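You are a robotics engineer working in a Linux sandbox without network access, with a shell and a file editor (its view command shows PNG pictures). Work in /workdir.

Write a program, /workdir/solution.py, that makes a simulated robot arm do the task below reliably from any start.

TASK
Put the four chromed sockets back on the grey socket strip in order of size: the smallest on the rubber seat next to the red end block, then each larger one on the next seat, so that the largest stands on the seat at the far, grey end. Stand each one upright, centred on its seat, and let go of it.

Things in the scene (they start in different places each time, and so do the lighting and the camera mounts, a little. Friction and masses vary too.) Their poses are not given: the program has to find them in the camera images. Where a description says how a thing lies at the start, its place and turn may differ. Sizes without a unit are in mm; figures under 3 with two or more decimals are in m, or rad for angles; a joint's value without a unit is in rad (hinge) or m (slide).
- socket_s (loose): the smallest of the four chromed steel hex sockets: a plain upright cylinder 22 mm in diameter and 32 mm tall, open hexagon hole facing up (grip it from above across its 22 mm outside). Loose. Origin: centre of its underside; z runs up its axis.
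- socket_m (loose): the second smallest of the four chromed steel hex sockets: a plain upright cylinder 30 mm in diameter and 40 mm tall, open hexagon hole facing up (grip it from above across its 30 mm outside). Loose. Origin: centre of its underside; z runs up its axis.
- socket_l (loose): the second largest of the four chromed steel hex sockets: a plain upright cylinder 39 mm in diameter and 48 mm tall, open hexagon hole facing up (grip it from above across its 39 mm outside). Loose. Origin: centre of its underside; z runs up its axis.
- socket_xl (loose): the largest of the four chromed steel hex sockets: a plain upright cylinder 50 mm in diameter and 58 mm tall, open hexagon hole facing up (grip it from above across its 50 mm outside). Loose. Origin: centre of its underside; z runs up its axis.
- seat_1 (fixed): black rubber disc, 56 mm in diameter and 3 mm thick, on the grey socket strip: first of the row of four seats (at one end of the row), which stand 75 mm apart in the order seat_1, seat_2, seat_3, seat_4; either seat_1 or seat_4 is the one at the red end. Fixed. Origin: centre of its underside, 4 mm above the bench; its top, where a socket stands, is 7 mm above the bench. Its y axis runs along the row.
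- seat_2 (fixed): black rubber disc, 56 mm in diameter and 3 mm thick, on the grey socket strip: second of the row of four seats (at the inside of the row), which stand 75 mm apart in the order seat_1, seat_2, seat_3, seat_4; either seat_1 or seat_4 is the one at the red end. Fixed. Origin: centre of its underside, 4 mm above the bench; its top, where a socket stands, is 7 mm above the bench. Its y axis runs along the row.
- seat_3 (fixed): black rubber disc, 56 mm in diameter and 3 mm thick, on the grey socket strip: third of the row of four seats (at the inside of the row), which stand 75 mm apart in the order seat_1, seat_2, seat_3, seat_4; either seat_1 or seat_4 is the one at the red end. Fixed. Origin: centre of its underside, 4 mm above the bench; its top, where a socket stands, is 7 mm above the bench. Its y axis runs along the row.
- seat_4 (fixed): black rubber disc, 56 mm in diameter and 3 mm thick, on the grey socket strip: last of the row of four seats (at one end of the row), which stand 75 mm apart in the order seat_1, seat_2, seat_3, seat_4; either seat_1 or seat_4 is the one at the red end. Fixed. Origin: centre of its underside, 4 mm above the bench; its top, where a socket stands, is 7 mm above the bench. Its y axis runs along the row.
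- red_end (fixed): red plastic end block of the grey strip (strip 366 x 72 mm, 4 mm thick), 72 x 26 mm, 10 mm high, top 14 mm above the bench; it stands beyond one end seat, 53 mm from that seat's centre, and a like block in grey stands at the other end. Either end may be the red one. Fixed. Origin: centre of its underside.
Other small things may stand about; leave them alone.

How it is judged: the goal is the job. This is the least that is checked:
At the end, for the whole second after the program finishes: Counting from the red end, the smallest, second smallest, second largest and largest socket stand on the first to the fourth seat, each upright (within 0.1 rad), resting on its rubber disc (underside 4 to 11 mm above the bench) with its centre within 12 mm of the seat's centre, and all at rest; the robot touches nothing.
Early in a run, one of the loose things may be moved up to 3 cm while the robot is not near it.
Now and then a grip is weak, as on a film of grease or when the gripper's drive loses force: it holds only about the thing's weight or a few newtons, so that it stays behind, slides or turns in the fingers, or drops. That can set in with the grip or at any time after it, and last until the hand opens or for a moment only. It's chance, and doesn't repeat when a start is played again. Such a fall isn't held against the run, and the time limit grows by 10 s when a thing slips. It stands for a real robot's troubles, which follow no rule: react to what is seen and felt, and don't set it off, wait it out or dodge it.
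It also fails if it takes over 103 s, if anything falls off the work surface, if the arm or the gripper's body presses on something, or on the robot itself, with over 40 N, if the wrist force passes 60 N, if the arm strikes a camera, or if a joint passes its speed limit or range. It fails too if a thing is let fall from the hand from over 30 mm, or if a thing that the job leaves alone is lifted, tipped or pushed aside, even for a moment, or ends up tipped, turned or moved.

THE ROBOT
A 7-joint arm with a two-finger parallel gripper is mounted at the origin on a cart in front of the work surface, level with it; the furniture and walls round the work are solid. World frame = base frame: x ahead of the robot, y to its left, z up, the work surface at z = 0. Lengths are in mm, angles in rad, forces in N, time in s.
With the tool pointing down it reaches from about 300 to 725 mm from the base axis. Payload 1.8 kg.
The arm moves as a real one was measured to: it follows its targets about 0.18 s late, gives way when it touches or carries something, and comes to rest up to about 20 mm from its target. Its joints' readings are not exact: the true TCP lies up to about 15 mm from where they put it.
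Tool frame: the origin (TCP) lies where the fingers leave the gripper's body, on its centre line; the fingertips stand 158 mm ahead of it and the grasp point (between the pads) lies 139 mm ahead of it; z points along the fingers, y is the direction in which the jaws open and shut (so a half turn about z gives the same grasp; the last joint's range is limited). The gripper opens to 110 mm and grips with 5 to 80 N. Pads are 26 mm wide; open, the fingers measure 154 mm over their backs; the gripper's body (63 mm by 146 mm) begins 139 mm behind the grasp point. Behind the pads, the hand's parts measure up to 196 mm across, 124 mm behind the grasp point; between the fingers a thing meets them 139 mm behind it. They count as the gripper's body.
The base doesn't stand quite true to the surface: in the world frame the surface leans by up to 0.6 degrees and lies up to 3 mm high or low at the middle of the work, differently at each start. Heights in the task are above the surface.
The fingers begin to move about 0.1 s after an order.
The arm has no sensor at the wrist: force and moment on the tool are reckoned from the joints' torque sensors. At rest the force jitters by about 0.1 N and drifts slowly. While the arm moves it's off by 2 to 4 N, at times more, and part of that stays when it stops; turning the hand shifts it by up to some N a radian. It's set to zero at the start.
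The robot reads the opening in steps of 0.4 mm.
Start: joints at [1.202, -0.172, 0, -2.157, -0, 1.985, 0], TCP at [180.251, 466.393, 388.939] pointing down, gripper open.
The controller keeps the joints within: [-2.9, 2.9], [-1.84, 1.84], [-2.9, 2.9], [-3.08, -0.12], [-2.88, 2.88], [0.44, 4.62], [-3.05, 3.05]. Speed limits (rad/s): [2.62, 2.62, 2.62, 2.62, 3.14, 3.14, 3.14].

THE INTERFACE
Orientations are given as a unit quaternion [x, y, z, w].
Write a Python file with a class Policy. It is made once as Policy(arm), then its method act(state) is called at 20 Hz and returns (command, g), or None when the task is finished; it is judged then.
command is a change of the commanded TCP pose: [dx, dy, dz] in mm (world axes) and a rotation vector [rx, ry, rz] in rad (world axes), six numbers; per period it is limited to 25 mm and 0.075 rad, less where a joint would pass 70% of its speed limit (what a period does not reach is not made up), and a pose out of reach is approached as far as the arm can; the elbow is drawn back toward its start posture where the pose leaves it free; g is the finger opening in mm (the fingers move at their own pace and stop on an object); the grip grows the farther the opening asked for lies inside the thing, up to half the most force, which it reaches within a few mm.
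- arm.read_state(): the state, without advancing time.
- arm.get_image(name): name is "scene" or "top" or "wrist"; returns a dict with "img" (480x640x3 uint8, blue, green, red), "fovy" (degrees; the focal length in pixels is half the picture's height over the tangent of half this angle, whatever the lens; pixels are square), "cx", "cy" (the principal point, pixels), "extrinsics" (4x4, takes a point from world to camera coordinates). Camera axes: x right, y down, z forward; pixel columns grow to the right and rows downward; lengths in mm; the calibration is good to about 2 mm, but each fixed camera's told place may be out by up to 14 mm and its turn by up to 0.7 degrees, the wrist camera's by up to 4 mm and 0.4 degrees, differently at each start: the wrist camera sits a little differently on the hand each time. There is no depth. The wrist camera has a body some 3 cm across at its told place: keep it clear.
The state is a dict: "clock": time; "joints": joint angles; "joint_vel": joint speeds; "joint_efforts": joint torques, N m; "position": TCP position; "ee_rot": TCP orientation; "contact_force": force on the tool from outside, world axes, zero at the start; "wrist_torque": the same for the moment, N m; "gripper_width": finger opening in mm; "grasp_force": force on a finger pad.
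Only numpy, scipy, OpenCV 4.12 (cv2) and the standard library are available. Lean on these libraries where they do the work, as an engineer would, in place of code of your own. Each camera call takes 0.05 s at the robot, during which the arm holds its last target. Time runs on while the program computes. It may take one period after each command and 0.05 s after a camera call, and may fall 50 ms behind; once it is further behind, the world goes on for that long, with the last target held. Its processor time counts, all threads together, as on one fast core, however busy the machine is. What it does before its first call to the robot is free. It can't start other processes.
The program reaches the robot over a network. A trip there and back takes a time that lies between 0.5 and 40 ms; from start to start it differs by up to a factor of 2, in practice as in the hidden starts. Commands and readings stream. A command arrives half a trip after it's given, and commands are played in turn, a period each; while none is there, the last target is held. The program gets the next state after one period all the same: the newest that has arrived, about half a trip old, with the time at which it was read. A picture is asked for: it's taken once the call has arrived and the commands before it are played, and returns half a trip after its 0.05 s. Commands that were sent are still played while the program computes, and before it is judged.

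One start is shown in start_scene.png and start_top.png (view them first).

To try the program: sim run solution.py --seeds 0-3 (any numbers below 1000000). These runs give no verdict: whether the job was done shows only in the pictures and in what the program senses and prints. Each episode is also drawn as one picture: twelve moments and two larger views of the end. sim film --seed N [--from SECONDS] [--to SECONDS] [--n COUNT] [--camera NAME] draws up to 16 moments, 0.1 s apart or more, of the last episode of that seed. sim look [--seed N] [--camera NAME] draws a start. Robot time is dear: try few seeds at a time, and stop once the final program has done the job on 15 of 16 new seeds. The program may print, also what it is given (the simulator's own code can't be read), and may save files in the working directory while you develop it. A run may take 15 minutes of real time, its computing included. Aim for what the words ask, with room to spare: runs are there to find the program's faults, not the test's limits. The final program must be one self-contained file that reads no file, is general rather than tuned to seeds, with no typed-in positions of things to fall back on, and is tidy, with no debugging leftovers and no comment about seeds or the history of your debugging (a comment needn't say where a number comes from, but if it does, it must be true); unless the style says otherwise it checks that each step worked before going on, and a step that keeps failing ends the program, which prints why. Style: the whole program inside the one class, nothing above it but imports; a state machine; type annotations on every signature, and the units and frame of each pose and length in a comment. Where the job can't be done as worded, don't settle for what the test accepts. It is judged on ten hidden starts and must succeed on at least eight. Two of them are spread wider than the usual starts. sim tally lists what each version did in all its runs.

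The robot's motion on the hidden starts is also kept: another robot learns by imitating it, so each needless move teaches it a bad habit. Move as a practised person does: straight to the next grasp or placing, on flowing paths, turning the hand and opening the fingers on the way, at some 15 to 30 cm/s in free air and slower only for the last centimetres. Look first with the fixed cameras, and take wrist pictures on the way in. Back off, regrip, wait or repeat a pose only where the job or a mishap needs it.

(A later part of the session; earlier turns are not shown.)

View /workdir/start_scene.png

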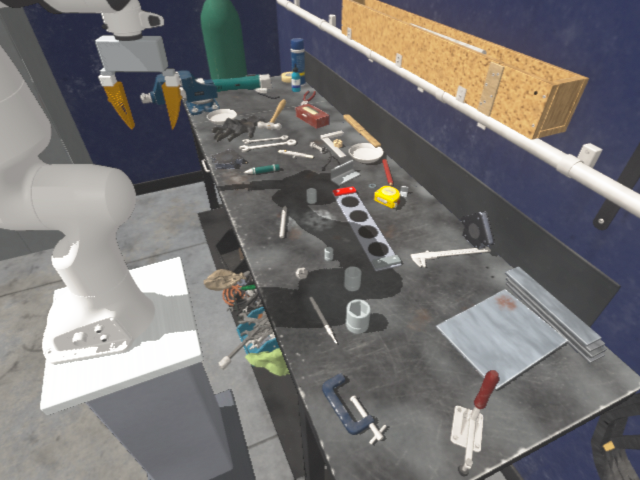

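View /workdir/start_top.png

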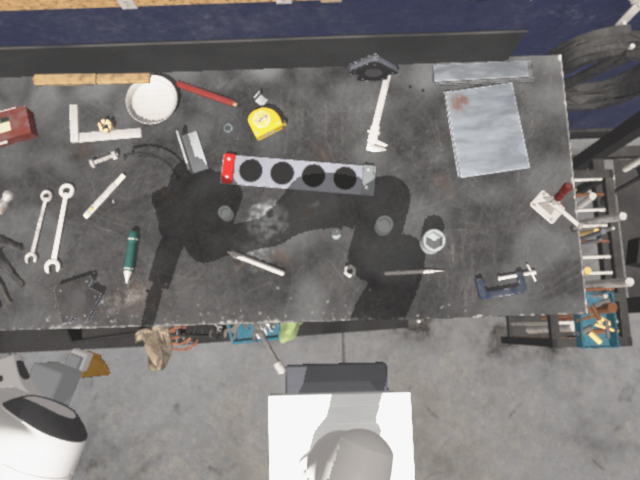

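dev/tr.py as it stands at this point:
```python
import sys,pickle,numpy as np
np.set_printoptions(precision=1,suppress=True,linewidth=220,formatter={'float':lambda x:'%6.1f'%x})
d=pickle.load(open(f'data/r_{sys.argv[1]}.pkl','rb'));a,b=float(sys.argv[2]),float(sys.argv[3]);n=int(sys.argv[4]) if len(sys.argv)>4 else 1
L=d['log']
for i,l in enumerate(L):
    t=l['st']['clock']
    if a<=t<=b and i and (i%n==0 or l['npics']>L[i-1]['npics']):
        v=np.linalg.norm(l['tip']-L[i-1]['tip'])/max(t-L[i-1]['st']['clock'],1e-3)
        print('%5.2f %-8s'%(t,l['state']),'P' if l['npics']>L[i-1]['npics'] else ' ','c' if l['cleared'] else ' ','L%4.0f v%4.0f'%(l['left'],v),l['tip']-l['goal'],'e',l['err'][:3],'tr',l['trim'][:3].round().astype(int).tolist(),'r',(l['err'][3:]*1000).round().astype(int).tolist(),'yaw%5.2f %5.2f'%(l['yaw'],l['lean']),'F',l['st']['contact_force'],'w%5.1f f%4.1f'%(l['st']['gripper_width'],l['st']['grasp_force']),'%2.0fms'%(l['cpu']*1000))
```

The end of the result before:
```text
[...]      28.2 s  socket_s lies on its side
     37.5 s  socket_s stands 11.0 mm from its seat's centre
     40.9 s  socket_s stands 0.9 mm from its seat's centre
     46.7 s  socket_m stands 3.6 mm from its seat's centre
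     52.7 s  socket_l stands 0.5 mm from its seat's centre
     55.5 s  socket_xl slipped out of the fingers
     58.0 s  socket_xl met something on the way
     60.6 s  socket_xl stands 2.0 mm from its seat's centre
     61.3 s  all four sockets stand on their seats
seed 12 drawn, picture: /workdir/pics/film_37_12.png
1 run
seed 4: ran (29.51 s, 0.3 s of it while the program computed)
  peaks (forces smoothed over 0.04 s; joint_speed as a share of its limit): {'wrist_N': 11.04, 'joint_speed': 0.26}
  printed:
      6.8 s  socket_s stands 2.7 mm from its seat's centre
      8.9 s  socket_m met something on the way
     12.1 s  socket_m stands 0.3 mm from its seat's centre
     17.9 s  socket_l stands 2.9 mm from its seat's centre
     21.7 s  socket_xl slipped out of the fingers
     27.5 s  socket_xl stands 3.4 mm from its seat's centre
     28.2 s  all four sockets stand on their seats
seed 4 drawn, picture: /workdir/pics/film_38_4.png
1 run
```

```bash
cd /workdir && export OMP_NUM_THREADS=1; python dev/tr.py 4 7.4 10.0; python dev/tr.py 12 56.6 58.6; python dev/tr.py 4 20.6 24.5 2
```

```text
 7.42 _reach       L 182 v 298 [ 169.8   94.3   86.2] e [  -2.5    2.8   -1.0] tr [-1, -1, 0] r [-2, -4, -1] yaw 0.41  0.00 F [   0.8    3.5   -0.1] w 57.8 f 0.0  1ms
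 7.47 _reach       L 169 v 290 [ 157.3   87.1   87.3] e [  -1.0    3.5   -1.1] tr [-1, -1, 0] r [-2, -6, 0] yaw 0.39  0.00 F [   1.5    1.8   -0.7] w 57.8 f 0.0  2ms
 7.53 _reach       L 155 v 273 [ 145.4   80.5   88.2] e [  -0.5    3.6   -1.3] tr [-1, -1, 0] r [-2, -6, 0] yaw 0.37  0.00 F [   1.2    3.3   -0.8] w 57.8 f 0.0  1ms
 7.58 _reach       L 142 v 259 [ 134.0   74.3   88.9] e [  -0.5    3.1   -1.6] tr [-1, -1, 0] r [-3, -5, 0] yaw 0.35  0.00 F [   1.2    3.4   -1.3] w 57.8 f 0.0  1ms
 7.62 _reach   P   L 128 v 255 [ 125.9   69.0   88.4] e [  -0.7    2.2   -1.9] tr [-1, -1, 0] r [-3, -3, -1] yaw 0.34  0.00 F [   2.5    2.8   -0.9] w 57.8 f 0.0 40ms
 7.75 _reach       L 115 v 261 [  96.7   54.4   89.0] e [  -0.2    0.3   -2.2] tr [-1, -1, 0] r [-4, -4, -2] yaw 0.33  0.00 F [   1.4    5.1   -0.6] w 57.8 f 0.0  2ms
 7.80 _reach       L 102 v 231 [  86.3   49.4   89.3] e [   0.8   -0.2   -2.3] tr [-1, -1, -1] r [-5, -3, -4] yaw 0.32  0.00 F [   1.2    2.7   -1.3] w 57.8 f 0.0  1ms
 7.85 _reach       L  90 v 192 [  77.6   45.3   89.6] e [   1.1   -0.9   -2.6] tr [-1, -1, -1] r [-6, -2, -6] yaw 0.32  0.00 F [   1.9    4.8    0.1] w 57.8 f 0.0  1ms
 7.90 _reach       L  79 v 190 [  69.2   40.9   89.8] e [   0.7   -1.4   -2.7] tr [-1, -1, -1] r [-6, -1, -6] yaw 0.31  0.00 F [   1.2    5.5    0.1] w 57.8 f 0.0  2ms
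 7.95 _reach       L  68 v 204 [  60.4   35.6   89.5] e [   0.1   -1.4   -2.6] tr [-1, -1, -1] r [-4, -1, -6] yaw 0.31  0.00 F [   1.9    6.4    0.6] w 57.8 f 0.0  1ms
 8.00 _reach       L  58 v 222 [  51.1   29.5   88.7] e [  -0.5   -0.9   -2.4] tr [-1, -1, -1] r [-3, -1, -3] yaw 0.31  0.00 F [   2.6    6.6   -0.3] w 57.8 f 0.0  1ms
 8.05 _reach   P c L  49 v 233 [  42.0   21.8   86.9] e [  -0.7   -0.2   -2.3] tr [-1, -1, -1] r [-1, 0, 2] yaw 0.31  0.00 F [   1.4    4.5    0.2] w 57.8 f 0.0 40ms
 8.18 _reach     c L  41 v 211 [  20.5    9.3   78.1] e [  -0.1    0.5   -3.3] tr [-1, -1, -1] r [-3, 7, 5] yaw 0.31  0.00 F [   1.1    3.5    0.4] w 57.8 f 0.0  1ms
 8.22 _reach     c L  33 v 171 [  13.9    6.9   73.2] e [   0.9   -0.2   -3.1] tr [-1, -1, -1] r [-5, 9, 5] yaw 0.31  0.00 F [   0.8    5.1   -0.3] w 57.8 f 0.0  1ms
 8.28 _reach     c L  26 v 135 [   9.2    5.9   68.5] e [   1.5   -1.5   -2.9] tr [0, -1, -1] r [-6, 9, 4] yaw 0.31  0.00 F [   0.5    4.0    0.7] w 57.8 f 0.0  2ms
 8.32 _reach     c L  19 v 115 [   6.4    5.5   63.5] e [   1.2   -2.7   -3.3] tr [0, -1, -1] r [-6, 10, 3] yaw 0.31  0.00 F [  -0.8    4.8    1.0] w 57.8 f 0.0  1ms
 8.38 _reach     c L  14 v 114 [   4.8    5.2   58.0] e [   0.5   -3.4   -3.9] tr [-1, -1, -1] r [-4, 11, 3] yaw 0.31  0.00 F [   1.6    4.7    0.4] w 57.8 f 0.0  1ms
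 8.43 _reach     c L   9 v 126 [   3.9    4.6   51.8] e [  -0.3   -3.5   -4.2] tr [-1, -2, -2] r [-2, 11, 3] yaw 0.31  0.00 F [   0.7    5.6    0.4] w 57.8 f 0.0  1ms
 8.47 _reach     c L   5 v 139 [   2.9    3.6   45.0] e [  -0.5   -3.0   -4.1] tr [-1, -2, -2] r [1, 9, 2] yaw 0.31  0.00 F [   0.4    4.3    0.5] w 57.8 f 0.0  2ms
 8.53 _reach     c L   2 v 148 [   1.8    2.6   37.7] e [  -0.2   -2.3   -3.5] tr [-1, -2, -2] r [2, 6, 0] yaw 0.31  0.00 F [   1.0    4.5   -0.6] w 57.8 f 0.0  3ms
 8.57 _reach     c L   1 v 148 [   1.0    2.1   30.4] e [   0.1   -1.9   -2.5] tr [-1, -2, -2] r [1, 4, 0] yaw 0.31  0.00 F [   0.9    3.4   -0.6] w 57.8 f 0.0  2ms
 8.62 _grip      c L  -0 v 142 [   0.4    1.7   23.3] e [   0.3   -1.6   -1.3] tr [-1, -2, -2] r [-1, 1, 0] yaw 0.31  0.00 F [   1.1    2.6    0.3] w 57.8 f 0.0  1ms
 8.68 _grip      c L  -0 v 130 [   0.1    1.4   16.9] e [   0.4   -1.3   -0.1] tr [-1, -2, -2] r [-3, 0, 0] yaw 0.31  0.00 F [   2.1    3.5   -0.5] w 57.8 f 0.0  3ms
 8.72 _grip      c L  -0 v 113 [  -0.1    0.8   11.3] e [   0.4   -0.8    1.0] tr [-1, -2, -2] r [-3, -2, 1] yaw 0.31  0.00 F [   0.7    3.2   -0.4] w 57.8 f 0.0  1ms
 8.78 _grip      c L  -0 v  92 [  -0.3    0.4    6.7] e [   0.5   -0.4    1.9] tr [-1, -2, -2] r [-3, -5, 1] yaw 0.31  0.00 F [   0.8    3.4   -0.5] w 54.8 f 0.0  2ms
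 8.82 _grip      c L  -0 v  70 [  -0.5    0.3    3.2] e [   0.6   -0.3    2.6] tr [-1, -2, -2] r [-2, -7, 1] yaw 0.31  0.00 F [   0.3    1.8   -0.9] w 40.8 f 0.0  2ms
 8.88 _carry       L 386 v  45 [-241.3 -204.4   -7.1] e [   0.4   -0.4    2.9] tr [-1, -2, -2] r [-2, -8, 1] yaw 0.31  0.00 F [  -6.1    5.4   27.2] w 26.5 f40.1  2ms
 8.93 _carry       L 384 v  30 [-240.0 -204.8   -6.6] e [   0.0    0.0    0.0] tr [-1, -2, -2] r [0, -5, 1] yaw 0.31  0.00 F [   1.1    2.4    0.4] w 26.5 f40.0  2ms
 8.97 _carry       L 380 v   5 [-239.8 -204.8   -6.8] e [  -0.2   -0.1    0.2] tr [-1, -2, -2] r [0, -5, 1] yaw 0.31  0.00 F [   0.5    3.0    2.4] w 26.5 f40.0  1ms
 9.03 _carry       L 374 v   2 [-239.7 -204.8   -6.7] e [  -0.2   -0.0    0.2] tr [-1, -2, -2] r [0, -5, 1] yaw 0.31  0.00 F [   1.0    3.2    1.3] w 26.5 f40.0  1ms
 9.07 _carry       L 367 v   3 [-239.8 -205.0   -6.7] e [  -0.2    0.1    0.4] tr [-1, -2, -2] r [1, -5, 1] yaw 0.31  0.00 F [   1.0    2.7    0.3] w 26.5 f40.0  1ms
 9.12 _carry       L 358 v   6 [-239.8 -205.2   -6.5] e [  -0.2    0.4    0.9] tr [-1, -2, -2] r [1, -4, 2] yaw 0.32  0.00 F [   0.7    3.1   -0.6] w 26.5 f40.0  0ms
 9.18 _carry       L 346 v  17 [-239.5 -205.5   -5.8] e [  -0.5    0.7    1.8] tr [-1, -2, -2] r [2, -3, 2] yaw 0.32  0.00 F [   0.4    3.4   -0.6] w 26.5 f40.0  2ms
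 9.22 _carry       L 333 v  33 [-239.2 -205.5   -4.2] e [  -0.7    0.8    3.1] tr [-1, -2, -1] r [2, -2, 2] yaw 0.32  0.00 F [   1.5    3.8   -0.5] w 26.5 f40.0  1ms
 9.28 _carry       L 320 v  61 [-239.4 -204.6   -1.3] e [  -0.2    0.1    4.4] tr [-1, -2, -1] r [0, -2, 3] yaw 0.32  0.00 F [   0.0    2.5   -3.2] w 26.5 f40.0  1ms
 9.32 _carry   P   L 306 v 101 [-236.4 -207.2    2.5] e [   0.4   -0.9    5.3] tr [-1, -2, -1] r [-3, -5, 2] yaw 0.32  0.00 F [  -0.1    3.0   -2.7] w 26.5 f40.0 30ms
 9.46 _carry       L 293 v 180 [-227.3 -200.1   23.5] e [  -1.0   -1.4    2.4] tr [-1, -2, -1] r [-5, -1, -3] yaw 0.32  0.00 F [   1.9    2.0    0.2] w 26.5 f40.0  1ms
 9.51 _carry       L 279 v 213 [-221.2 -196.9   31.6] e [  -3.3   -1.2   -0.5] tr [-1, -2, -1] r [-2, 6, -5] yaw 0.32  0.00 F [   1.3    4.7    0.3] w 26.5 f40.0  1ms
 9.56 _carry       L 266 v 181 [-215.7 -193.8   38.1] e [  -4.7   -0.7   -3.0] tr [-1, -2, -1] r [2, 11, -5] yaw 0.32  0.00 F [   1.5    2.3   -0.5] w 26.5 f40.0  1ms
 9.61 _carry       L 252 v 154 [-211.1 -189.8   42.9] e [  -4.3    0.2   -4.6] tr [-1, -2, -2] r [4, 14, -4] yaw 0.32  0.00 F [   1.3    2.3    0.2] w 26.5 f40.0  1ms
 9.66 _carry       L 239 v 143 [-206.9 -184.8   45.6] e [  -2.4    1.2   -5.0] tr [-1, -2, -2] r [6, 13, -3] yaw 0.32  0.00 F [   2.3    4.1    0.2] w 26.5 f40.0  1ms
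 9.71 _carry       L 225 v 161 [-202.1 -178.4   47.0] e [   0.1    2.0   -4.6] tr [-1, -1, -2] r [6, 11, -1] yaw 0.32  0.00 F [  -0.4    2.2   -1.5] w 26.5 f40.0  1ms
 9.76 _carry       L 212 v 194 [-196.1 -170.9   47.4] e [   2.1    2.2   -3.9] tr [-1, -1, -2] r [5, 9, 0] yaw 0.32  0.00 F [   0.3    3.4   -0.9] w 26.5 f40.0  1ms
 9.81 _carry       L 198 v 225 [-188.4 -162.7   47.5] e [   3.1    2.3   -3.1] tr [-1, -1, -2] r [3, 9, 0] yaw 0.32  0.00 F [   1.1    2.3   -0.3] w 26.5 f40.0  2ms
 9.86 _carry       L 185 v 247 [-179.3 -154.3   47.3] e [   3.3    2.4   -2.4] tr [-1, -1, -2] r [3, 8, -1] yaw 0.32  0.00 F [  -0.7    2.9   -0.8] w 26.5 f40.0  1ms
 9.91 _carry       L 171 v 260 [-169.5 -145.8   47.2] e [   3.0    2.5   -1.9] tr [-1, -1, -2] r [3, 8, -1] yaw 0.32  0.00 F [  -0.2    5.0   -1.3] w 26.5 f40.0  1ms
 9.96 _carry       L 158 v 268 [-159.2 -137.2   47.0] e [   2.5    2.6   -1.5] tr [-1, -1, -2] r [3, 7, -2] yaw 0.32  0.00 F [   1.6    2.7   -1.7] w 26.5 f40.0  0ms
56.65 _reach       L  74 v  16 [  -3.9   -7.2   77.4] e [   1.1    1.1   -0.7] tr [-1, 0, -1] r [3, -1, -1] yaw 0.18 -0.00 F [  -2.0    3.6    0.2] w110.0 f 0.0  2ms
56.70 _reach   P   L  68 v   7 [  -4.1   -7.2   77.6] e [   1.2    1.0   -0.4] tr [-1, 0, -1] r [3, -2, -2] yaw 0.18 -0.00 F [  -2.3    3.6    0.6] w110.0 f 0.0 29ms
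56.83 _reach     c L  61 v   7 [  -4.1   -6.4   77.2] e [   1.5    1.1   -0.8] tr [-1, 0, -1] r [3, -2, -5] yaw 0.18 -0.00 F [  -3.4    3.1    1.3] w100.9 f 0.0  1ms
56.88 _reach     c L  51 v  15 [  -3.8   -5.9   76.8] e [   1.5    1.1   -1.1] tr [-1, 0, -1] r [3, -1, -6] yaw 0.18 -0.00 F [  -2.9    3.5    0.9] w 86.9 f 0.0  1ms
56.92 _reach     c L  42 v  21 [  -3.4   -5.3   76.0] e [   1.3    1.0   -1.5] tr [-1, 0, -1] r [2, -1, -7] yaw 0.17 -0.00 F [  -3.4    2.5    1.5] w 81.3 f 0.0  2ms
56.98 _reach     c L  35 v  39 [  -2.5   -4.6   74.4] e [   0.6    0.7   -2.3] tr [-1, 0, -1] r [2, 1, -6] yaw 0.17 -0.00 F [  -2.0    3.2    1.4] w 79.0 f 0.0  2ms
57.02 _reach     c L  27 v  66 [  -1.4   -3.7   71.5] e [  -0.3    0.3   -3.2] tr [-1, 0, -1] r [1, 3, -5] yaw 0.17 -0.00 F [  -2.6    2.1    2.1] w 78.2 f 0.0  1ms
57.08 _reach     c L  21 v  98 [  -0.4   -2.6   66.8] e [  -0.9   -0.1   -3.7] tr [-1, 0, -1] r [0, 5, -4] yaw 0.17 -0.00 F [  -2.1    3.2    3.8] w 78.2 f 0.0  1ms
57.12 _reach     c L  15 v 129 [  -0.0   -1.4   60.5] e [  -0.9   -0.5   -3.6] tr [-1, 0, -1] r [-1, 6, -3] yaw 0.17 -0.00 F [  -2.4    3.2    1.4] w 77.9 f 0.0  1ms
57.17 _reach     c L  10 v 152 [  -0.4   -0.6   52.9] e [  -0.3   -0.7   -2.8] tr [-1, 0, -1] r [-2, 4, -3] yaw 0.17 -0.00 F [  -2.6    2.2    1.5] w 77.9 f 0.0  1ms
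57.23 _reach     c L   6 v 165 [  -1.1   -0.1   44.7] e [   0.6   -0.8   -1.7] tr [-1, 0, -1] r [-2, 1, -3] yaw 0.17 -0.00 F [  -2.1    2.6    1.0] w 77.9 f 0.0  1ms
57.27 _reach     c L   3 v 164 [  -1.7    0.1   36.5] e [   1.4   -0.7   -0.4] tr [-1, 0, -1] r [-2, -1, -3] yaw 0.17 -0.00 F [  -2.3    1.8    1.5] w 77.9 f 0.0  1ms
57.33 _reach     c L   1 v 154 [  -1.9    0.2   28.8] e [   1.7   -0.6    0.7] tr [-1, 0, -1] r [-2, -3, -2] yaw 0.17 -0.00 F [  -2.7    2.3    1.3] w 77.9 f 0.0  1ms
57.38 _grip      c L  -0 v 138 [  -1.8    0.1   22.0] e [   1.6   -0.3    1.5] tr [-1, 0, -1] r [-3, -4, -1] yaw 0.17 -0.00 F [  -1.6    2.3    0.2] w 77.9 f 0.0  1ms
57.42 _grip      c L  -0 v 119 [  -1.4   -0.1   16.0] e [   1.3   -0.1    1.9] tr [-1, 0, -1] r [-3, -5, -1] yaw 0.17 -0.00 F [  -1.0    1.1   -0.2] w 77.9 f 0.0  1ms
57.48 _grip      c L  -0 v  99 [  -0.9   -0.3   11.1] e [   0.9    0.2    2.1] tr [-1, 0, -1] r [-2, -5, -1] yaw 0.17 -0.00 F [  -0.6    0.6   -0.4] w 77.9 f 0.0  1ms
57.52 _grip      c L  -0 v  79 [  -0.7   -0.2    7.2] e [   0.7    0.2    2.2] tr [-1, 0, -1] r [-2, -6, -1] yaw 0.17 -0.00 F [  -1.3    1.0   -0.3] w 74.8 f 0.0  1ms
57.58 _grip      c L  -0 v  61 [  -0.6   -0.1    4.1] e [   0.6    0.1    2.3] tr [-1, 0, -1] r [-3, -7, -1] yaw 0.17 -0.00 F [  -1.7    2.9   -0.2] w 60.9 f 0.0  1ms
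57.62 _carry       L 255 v  38 [-183.7   -0.7   -7.5] e [   0.4   -0.2    2.0] tr [-1, 0, -1] r [-3, -7, -1] yaw 0.17 -0.00 F [  -6.3   -1.3   17.9] w 46.5 f40.3  2ms
57.67 _carry       L 251 v  10 [-183.3   -0.5   -7.2] e [   0.0   -0.3    0.2] tr [-1, 0, -1] r [-3, -5, -2] yaw 0.17 -0.00 F [  -2.5    1.2    3.2] w 46.1 f40.0  2ms
57.73 _carry       L 245 v   0 [-183.3   -0.5   -7.1] e [   0.0   -0.3   -0.8] tr [-1, 0, -1] r [-3, -5, -2] yaw 0.17 -0.00 F [  -2.5    1.5    2.8] w 46.1 f40.0  1ms
57.77 _carry       L 238 v   3 [-183.2   -0.5   -7.1] e [  -0.1   -0.4   -1.2] tr [-1, 0, -1] r [-3, -5, -2] yaw 0.19 -0.00 F [  -2.9    1.2    1.7] w 46.1 f40.0  1ms
57.83 _carry       L 228 v   7 [-182.9   -0.4   -6.9] e [  -0.4   -0.4   -1.1] tr [-1, 0, -1] r [-3, -4, -2] yaw 0.20 -0.00 F [  -1.7    1.2   -2.8] w 46.1 f40.0  1ms
57.88 _carry       L 217 v   6 [-182.7   -0.3   -6.7] e [  -0.5   -0.5    0.1] tr [-1, 0, -1] r [-3, -4, -2] yaw 0.21 -0.00 F [  -1.9    1.0   -5.1] w 46.1 f40.0  3ms
57.92 _carry       L 204 v  20 [-182.3   -0.1   -5.8] e [  -0.9   -0.7    1.9] tr [-1, 0, -1] r [-3, -2, -1] yaw 0.21 -0.00 F [  -1.5    1.3   -6.5] w 46.1 f40.0  1ms
57.98 _carry       L 248 v  46 [-181.6    0.2   -3.6] e [   0.0    0.0    0.0] tr [-1, 0, -1] r [-3, 0, 34] yaw 0.21 -0.00 F [  -1.0    1.7   -7.5] w 46.1 f40.0  2ms
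58.02 _carry       L 244 v  83 [-181.4    0.3    0.5] e [  -0.2   -0.1   -4.1] tr [-1, 0, -2] r [-3, 0, 30] yaw 0.21 -0.00 F [  -1.6    2.8   -7.3] w 46.1 f40.0  1ms
58.08 _carry       L 238 v 129 [-180.7    0.1    6.9] e [  -0.9    0.0  -10.5] tr [-2, 0, -2] r [-1, -3, 24] yaw 0.21 -0.00 F [  -2.5    2.6   -6.3] w 46.1 f40.0  1ms
58.12 _carry       L 231 v 153 [-177.9    0.2   14.0] e [  -3.7   -0.0  -17.5] tr [-2, 0, -2] r [-1, -1, 17] yaw 0.21 -0.00 F [  -1.3    0.5   -1.9] w 46.1 f40.0  1ms
58.17 _carry       L 221 v 112 [-174.2    0.6   18.2] e [  -7.4   -0.4  -20.9] tr [-2, 0, -2] r [-3, 9, 10] yaw 0.21 -0.00 F [  -0.9    2.2    0.7] w 46.1 f40.0  2ms
58.23 _carry       L 210 v  23 [-173.1    0.8   18.4] e [  -8.5   -0.7  -19.4] tr [-2, 0, -3] r [-5, 15, 7] yaw 0.22 -0.00 F [  -1.0    2.2   -1.9] w 46.1 f40.0  2ms
58.27 _carry       L 197 v  52 [-175.0    0.7   16.6] e [  -6.5   -0.5  -14.8] tr [-2, 0, -3] r [-4, 12, 7] yaw 0.22 -0.00 F [  -4.2    2.3   -4.0] w 46.1 f40.0  1ms
58.33 _carry       L 184 v  56 [-177.5    0.6   15.3] e [  -3.7   -0.5   -9.2] tr [-2, 0, -3] r [-3, 7, 6] yaw 0.22 -0.00 F [  -3.4    2.0   -5.8] w 46.1 f40.0  2ms
58.38 _carry   P   L 170 v  36 [-179.4   -0.9   13.9] e [  -0.8   -0.5   -3.6] tr [-2, 0, -2] r [-2, 2, 6] yaw 0.22 -0.00 F [  -3.8    1.9   -5.3] w 46.1 f40.0 29ms
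58.51 _carry       L 157 v  89 [-173.4   -1.0   24.1] e [   4.3   -0.4    3.4] tr [-2, 0, -2] r [0, -3, 4] yaw 0.22 -0.00 F [  -4.5    1.6   -6.9] w 46.1 f40.0  2ms
58.56 _carry       L 143 v 187 [-166.9   -1.3   30.8] e [   3.2   -0.1    1.6] tr [-2, 0, -2] r [-1, 2, 3] yaw 0.22 -0.00 F [  -3.5    1.9   -6.1] w 46.1 f40.0  1ms
20.68 _reach     c L  -0 v  31 [   0.2    1.4    0.8] e [  -0.1   -1.4    1.9] tr [-1, -1, -1] r [-1, -6, -3] yaw 0.33  0.00 F [   0.6    4.6   -0.3] w 77.9 f 0.0  1ms
20.78 _grip      c L  -0 v  13 [  -0.1    0.4   -0.1] e [   0.1   -0.4    1.2] tr [-1, -1, -1] r [-1, -5, -1] yaw 0.33  0.00 F [   0.1    3.9    0.4] w 77.9 f 0.0  2ms
20.88 _grip      c L  -0 v  10 [  -0.5   -0.8   -0.1] e [   0.5    0.8    0.6] tr [-1, -1, -1] r [-1, -4, 2] yaw 0.33  0.00 F [   0.3    3.6    1.1] w 77.9 f 0.0  1ms
20.98 _grip      c L  -0 v   5 [  -0.5   -0.6   -0.3] e [   0.5    0.6    0.4] tr [-1, -1, -1] r [-2, -3, 3] yaw 0.33  0.00 F [  -0.2    4.1    1.0] w 60.9 f 0.0  1ms
21.08 _carry       L 575 v   8 [-186.0 -424.5   -6.8] e [   0.0   -0.1    0.5] tr [-1, -1, -1] r [-3, -3, 1] yaw 0.33  0.00 F [  -1.5    3.5    1.6] w 47.2 f39.9  1ms
21.18 _carry       L 562 v   4 [-185.9 -424.5   -6.7] e [  -0.1   -0.1    0.5] tr [-1, -1, -1] r [-4, -2, 1] yaw 0.34  0.00 F [  -1.1    3.8   -1.1] w 47.2 f39.9  1ms
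21.28 _carry       L 542 v  33 [-185.0 -424.8   -4.9] e [  -1.0    0.2    1.1] tr [-1, -1, -1] r [-2, 1, 0] yaw 0.38  0.00 F [  -1.4    4.7   -1.4] w 47.6 f17.0  1ms
21.38 _carry       L 515 v  90 [-183.7 -424.8    2.4] e [  -2.3    0.2    0.9] tr [-1, -1, -1] r [1, 4, -3] yaw 0.42  0.00 F [  -0.1    4.0   -3.7] w 47.2 f16.4  1ms
21.43 _carry   P   L 502 v 129 [-178.3 -428.3    8.1] e [  -2.7    0.2    0.3] tr [-2, -1, -1] r [2, 3, -2] yaw 0.44  0.00 F [   0.6    4.0   -1.9] w 46.9 f16.4 39ms
21.57 _carry   P   L 488 v 195 [-175.2 -426.2   33.7] e [  -4.4    1.1   -3.2] tr [-2, -1, -1] r [0, 4, -1] yaw 0.46  0.00 F [   1.1    4.5    1.3] w 35.5 f 0.0 27ms
21.74 _search    c L  39 v 157 [  18.7   12.4   -3.5] e [   4.9   -0.3   26.9] tr [-2, -2, 0] r [1, 20, 50] yaw 0.46  0.00 F [   0.3    4.2    0.7] w 32.1 f 0.0  2ms
21.84 _search    c L  27 v 116 [  19.8   20.4    5.7] e [   3.8   -8.3   17.5] tr [-1, -2, 0] r [1, 17, 28] yaw 0.46  0.00 F [  -0.4    6.0   -1.3] w 35.2 f 0.0  1ms
21.94 _search    c L  15 v  98 [  20.2   22.6   14.8] e [   3.5  -10.5    6.0] tr [-1, -3, 0] r [-3, 3, 6] yaw 0.46  0.00 F [   0.9    4.1   -0.3] w 67.7 f 0.0  3ms
22.04 _search    c L   6 v  83 [  24.0   15.5   19.5] e [  -1.2   -3.9   -5.0] tr [-2, -2, -1] r [1, 8, 2] yaw 0.46  0.00 F [   3.8    5.8    2.2] w102.1 f 0.0  1ms
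22.14 _search    c L   1 v 120 [  19.1    9.2   13.5] e [  -0.4    0.4   -5.9] tr [-1, -2, -1] r [0, 4, 3] yaw 0.46  0.00 F [   0.9    2.3    0.7] w108.9 f 0.0  2ms
22.24 _search    c L  -0 v 126 [  10.3    5.1    4.7] e [   2.2    1.4   -1.2] tr [-1, -2, -1] r [-4, -5, 1] yaw 0.46  0.00 F [   1.3    4.2   -0.3] w110.0 f 0.0  2ms
22.34 _search    c L  -0 v  68 [   4.7    2.5   -0.9] e [   2.1    1.0    2.4] tr [-1, -2, 0] r [-5, -5, 2] yaw 0.46  0.00 F [   0.8    4.7   -0.5] w110.0 f 0.0  1ms
22.44 _search    c L  -0 v  19 [   2.3    1.5   -2.4] e [   0.8    0.1    3.0] tr [-1, -2, 0] r [-5, -5, 3] yaw 0.46  0.00 F [   1.0    4.8   -0.4] w110.0 f 0.0  0ms
22.49 _reach   P   L  77 v  12 [  -6.8   -0.3   73.3] e [   0.0   -0.3    2.2] tr [-1, -2, 0] r [-5, -5, 3] yaw 0.45  0.00 F [   1.0    4.5    0.1] w110.0 f 0.0 105ms
22.62 _reach       L  73 v  17 [  -7.0   -1.0   75.3] e [  -1.1   -0.3   -0.0] tr [-1, -2, 0] r [-3, -1, 2] yaw 0.44  0.00 F [   1.1    3.8   -0.2] w110.0 f 0.0  1ms
22.67 _reach   P c L  68 v  13 [  -7.2   -1.2   76.7] e [  -1.0   -0.1   -0.5] tr [-1, -2, 0] r [-3, -1, 2] yaw 0.43  0.00 F [   1.0    4.2   -0.5] w110.0 f 0.0 29ms
22.80 _reach     c L  60 v   4 [  -7.8   -1.3   76.7] e [   0.5    0.1   -1.3] tr [-1, -2, 0] r [-3, -1, -3] yaw 0.42  0.00 F [   1.1    4.1   -0.4] w 98.3 f 0.0  1ms
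22.90 _reach     c L  42 v  16 [  -7.2   -0.4   76.0] e [   1.3   -0.7   -2.2] tr [-1, -2, -1] r [-3, -1, -9] yaw 0.42  0.00 F [   2.1    3.7    0.3] w 80.5 f 0.0  1ms
23.00 _reach     c L  27 v  66 [  -4.7   -0.2   71.6] e [   0.0   -0.6   -3.8] tr [-1, -2, -1] r [0, 3, -6] yaw 0.42  0.00 F [   0.5    4.0    1.9] w 78.2 f 0.0  2ms
23.10 _reach     c L  15 v 128 [  -1.8    0.1   60.6] e [  -0.8   -0.6   -4.1] tr [-1, -2, -1] r [4, 4, -7] yaw 0.42  0.00 F [   1.6    4.0    2.7] w 77.9 f 0.0  1ms
23.20 _reach     c L   6 v 165 [  -1.2    0.9   44.8] e [  -0.1   -1.1   -2.0] tr [-1, -2, -1] r [2, 0, -9] yaw 0.41  0.00 F [   1.0    3.5    1.6] w 77.9 f 0.0  2ms
23.30 _reach     c L   1 v 157 [  -1.3    0.7   28.7] e [   0.8   -0.8    0.7] tr [-1, -2, -1] r [-1, -4, -8] yaw 0.41  0.00 F [  -0.9    3.4    0.5] w 77.9 f 0.0  1ms
23.40 _grip      c L  -0 v 121 [  -1.5   -0.6   15.6] e [   1.3    0.5    2.3] tr [-1, -2, -1] r [-1, -6, -6] yaw 0.41  0.00 F [   0.6    3.5   -0.6] w 77.9 f 0.0  1ms
23.50 _grip      c L  -0 v  78 [  -1.4   -1.2    6.7] e [   1.3    1.2    2.5] tr [-1, -2, -1] r [0, -7, -7] yaw 0.41  0.00 F [   1.3    3.8   -0.1] w 74.8 f 0.0  1ms
23.60 _carry       L 582 v  38 [-185.8 -426.5   -7.1] e [   1.1    0.7    2.3] tr [-1, -2, -1] r [-1, -8, -7] yaw 0.41  0.00 F [  -2.6    3.2   14.5] w 46.5 f40.3  2ms
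23.70 _carry       L 573 v   0 [-185.3 -426.7   -6.8] e [   0.6    1.0   -0.4] tr [-1, -2, -1] r [-1, -7, -7] yaw 0.41  0.00 F [  -0.2    4.2    2.3] w 46.1 f40.0  1ms
23.80 _carry       L 556 v   4 [-185.1 -426.8   -6.6] e [   0.4    1.1   -0.8] tr [-1, -2, -1] r [0, -6, -7] yaw 0.45  0.00 F [   0.3    3.5   -3.9] w 46.1 f40.0  2ms
23.90 _carry       L 531 v  19 [-184.4 -426.9   -5.6] e [  -0.3    1.1    2.3] tr [-1, -2, -1] r [0, -4, -6] yaw 0.49  0.00 F [  -0.1    4.3   -6.4] w 46.1 f40.0  1ms
24.00 _carry   P   L 504 v  79 [-177.4 -427.8    0.3] e [  -1.4    0.5    6.3] tr [-1, -2, 0] r [0, -1, 0] yaw 0.53  0.00 F [  -0.8    4.1   -6.7] w 46.1 f40.0 33ms
24.18 _carry       L 477 v 219 [-175.4 -423.4   33.1] e [  -2.0   -0.7    3.9] tr [-2, -2, 0] r [-7, -4, 1] yaw 0.54  0.00 F [   1.5    4.2   -3.5] w 46.1 f40.0  1ms
24.28 _carry       L 450 v 188 [-171.8 -419.9   52.1] e [  -3.7    1.7   -2.0] tr [-2, -2, -1] r [-1, 5, 5] yaw 0.55  0.00 F [   0.6    2.9   -4.3] w 46.1 f40.0  1ms
24.38 _carry       L 423 v 189 [-168.1 -407.7   65.0] e [  -3.1    3.7   -5.2] tr [-2, -2, -1] r [1, 8, 1] yaw 0.55  0.00 F [  -0.9    2.3   -2.8] w 46.1 f40.0  1ms
24.48 _carry       L 396 v 236 [-162.6 -386.9   70.4] e [  -1.6    2.7   -5.0] tr [-2, -2, -2] r [-1, 7, 1] yaw 0.55  0.00 F [   0.4    1.4   -6.4] w 46.1 f40.0  1ms
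```

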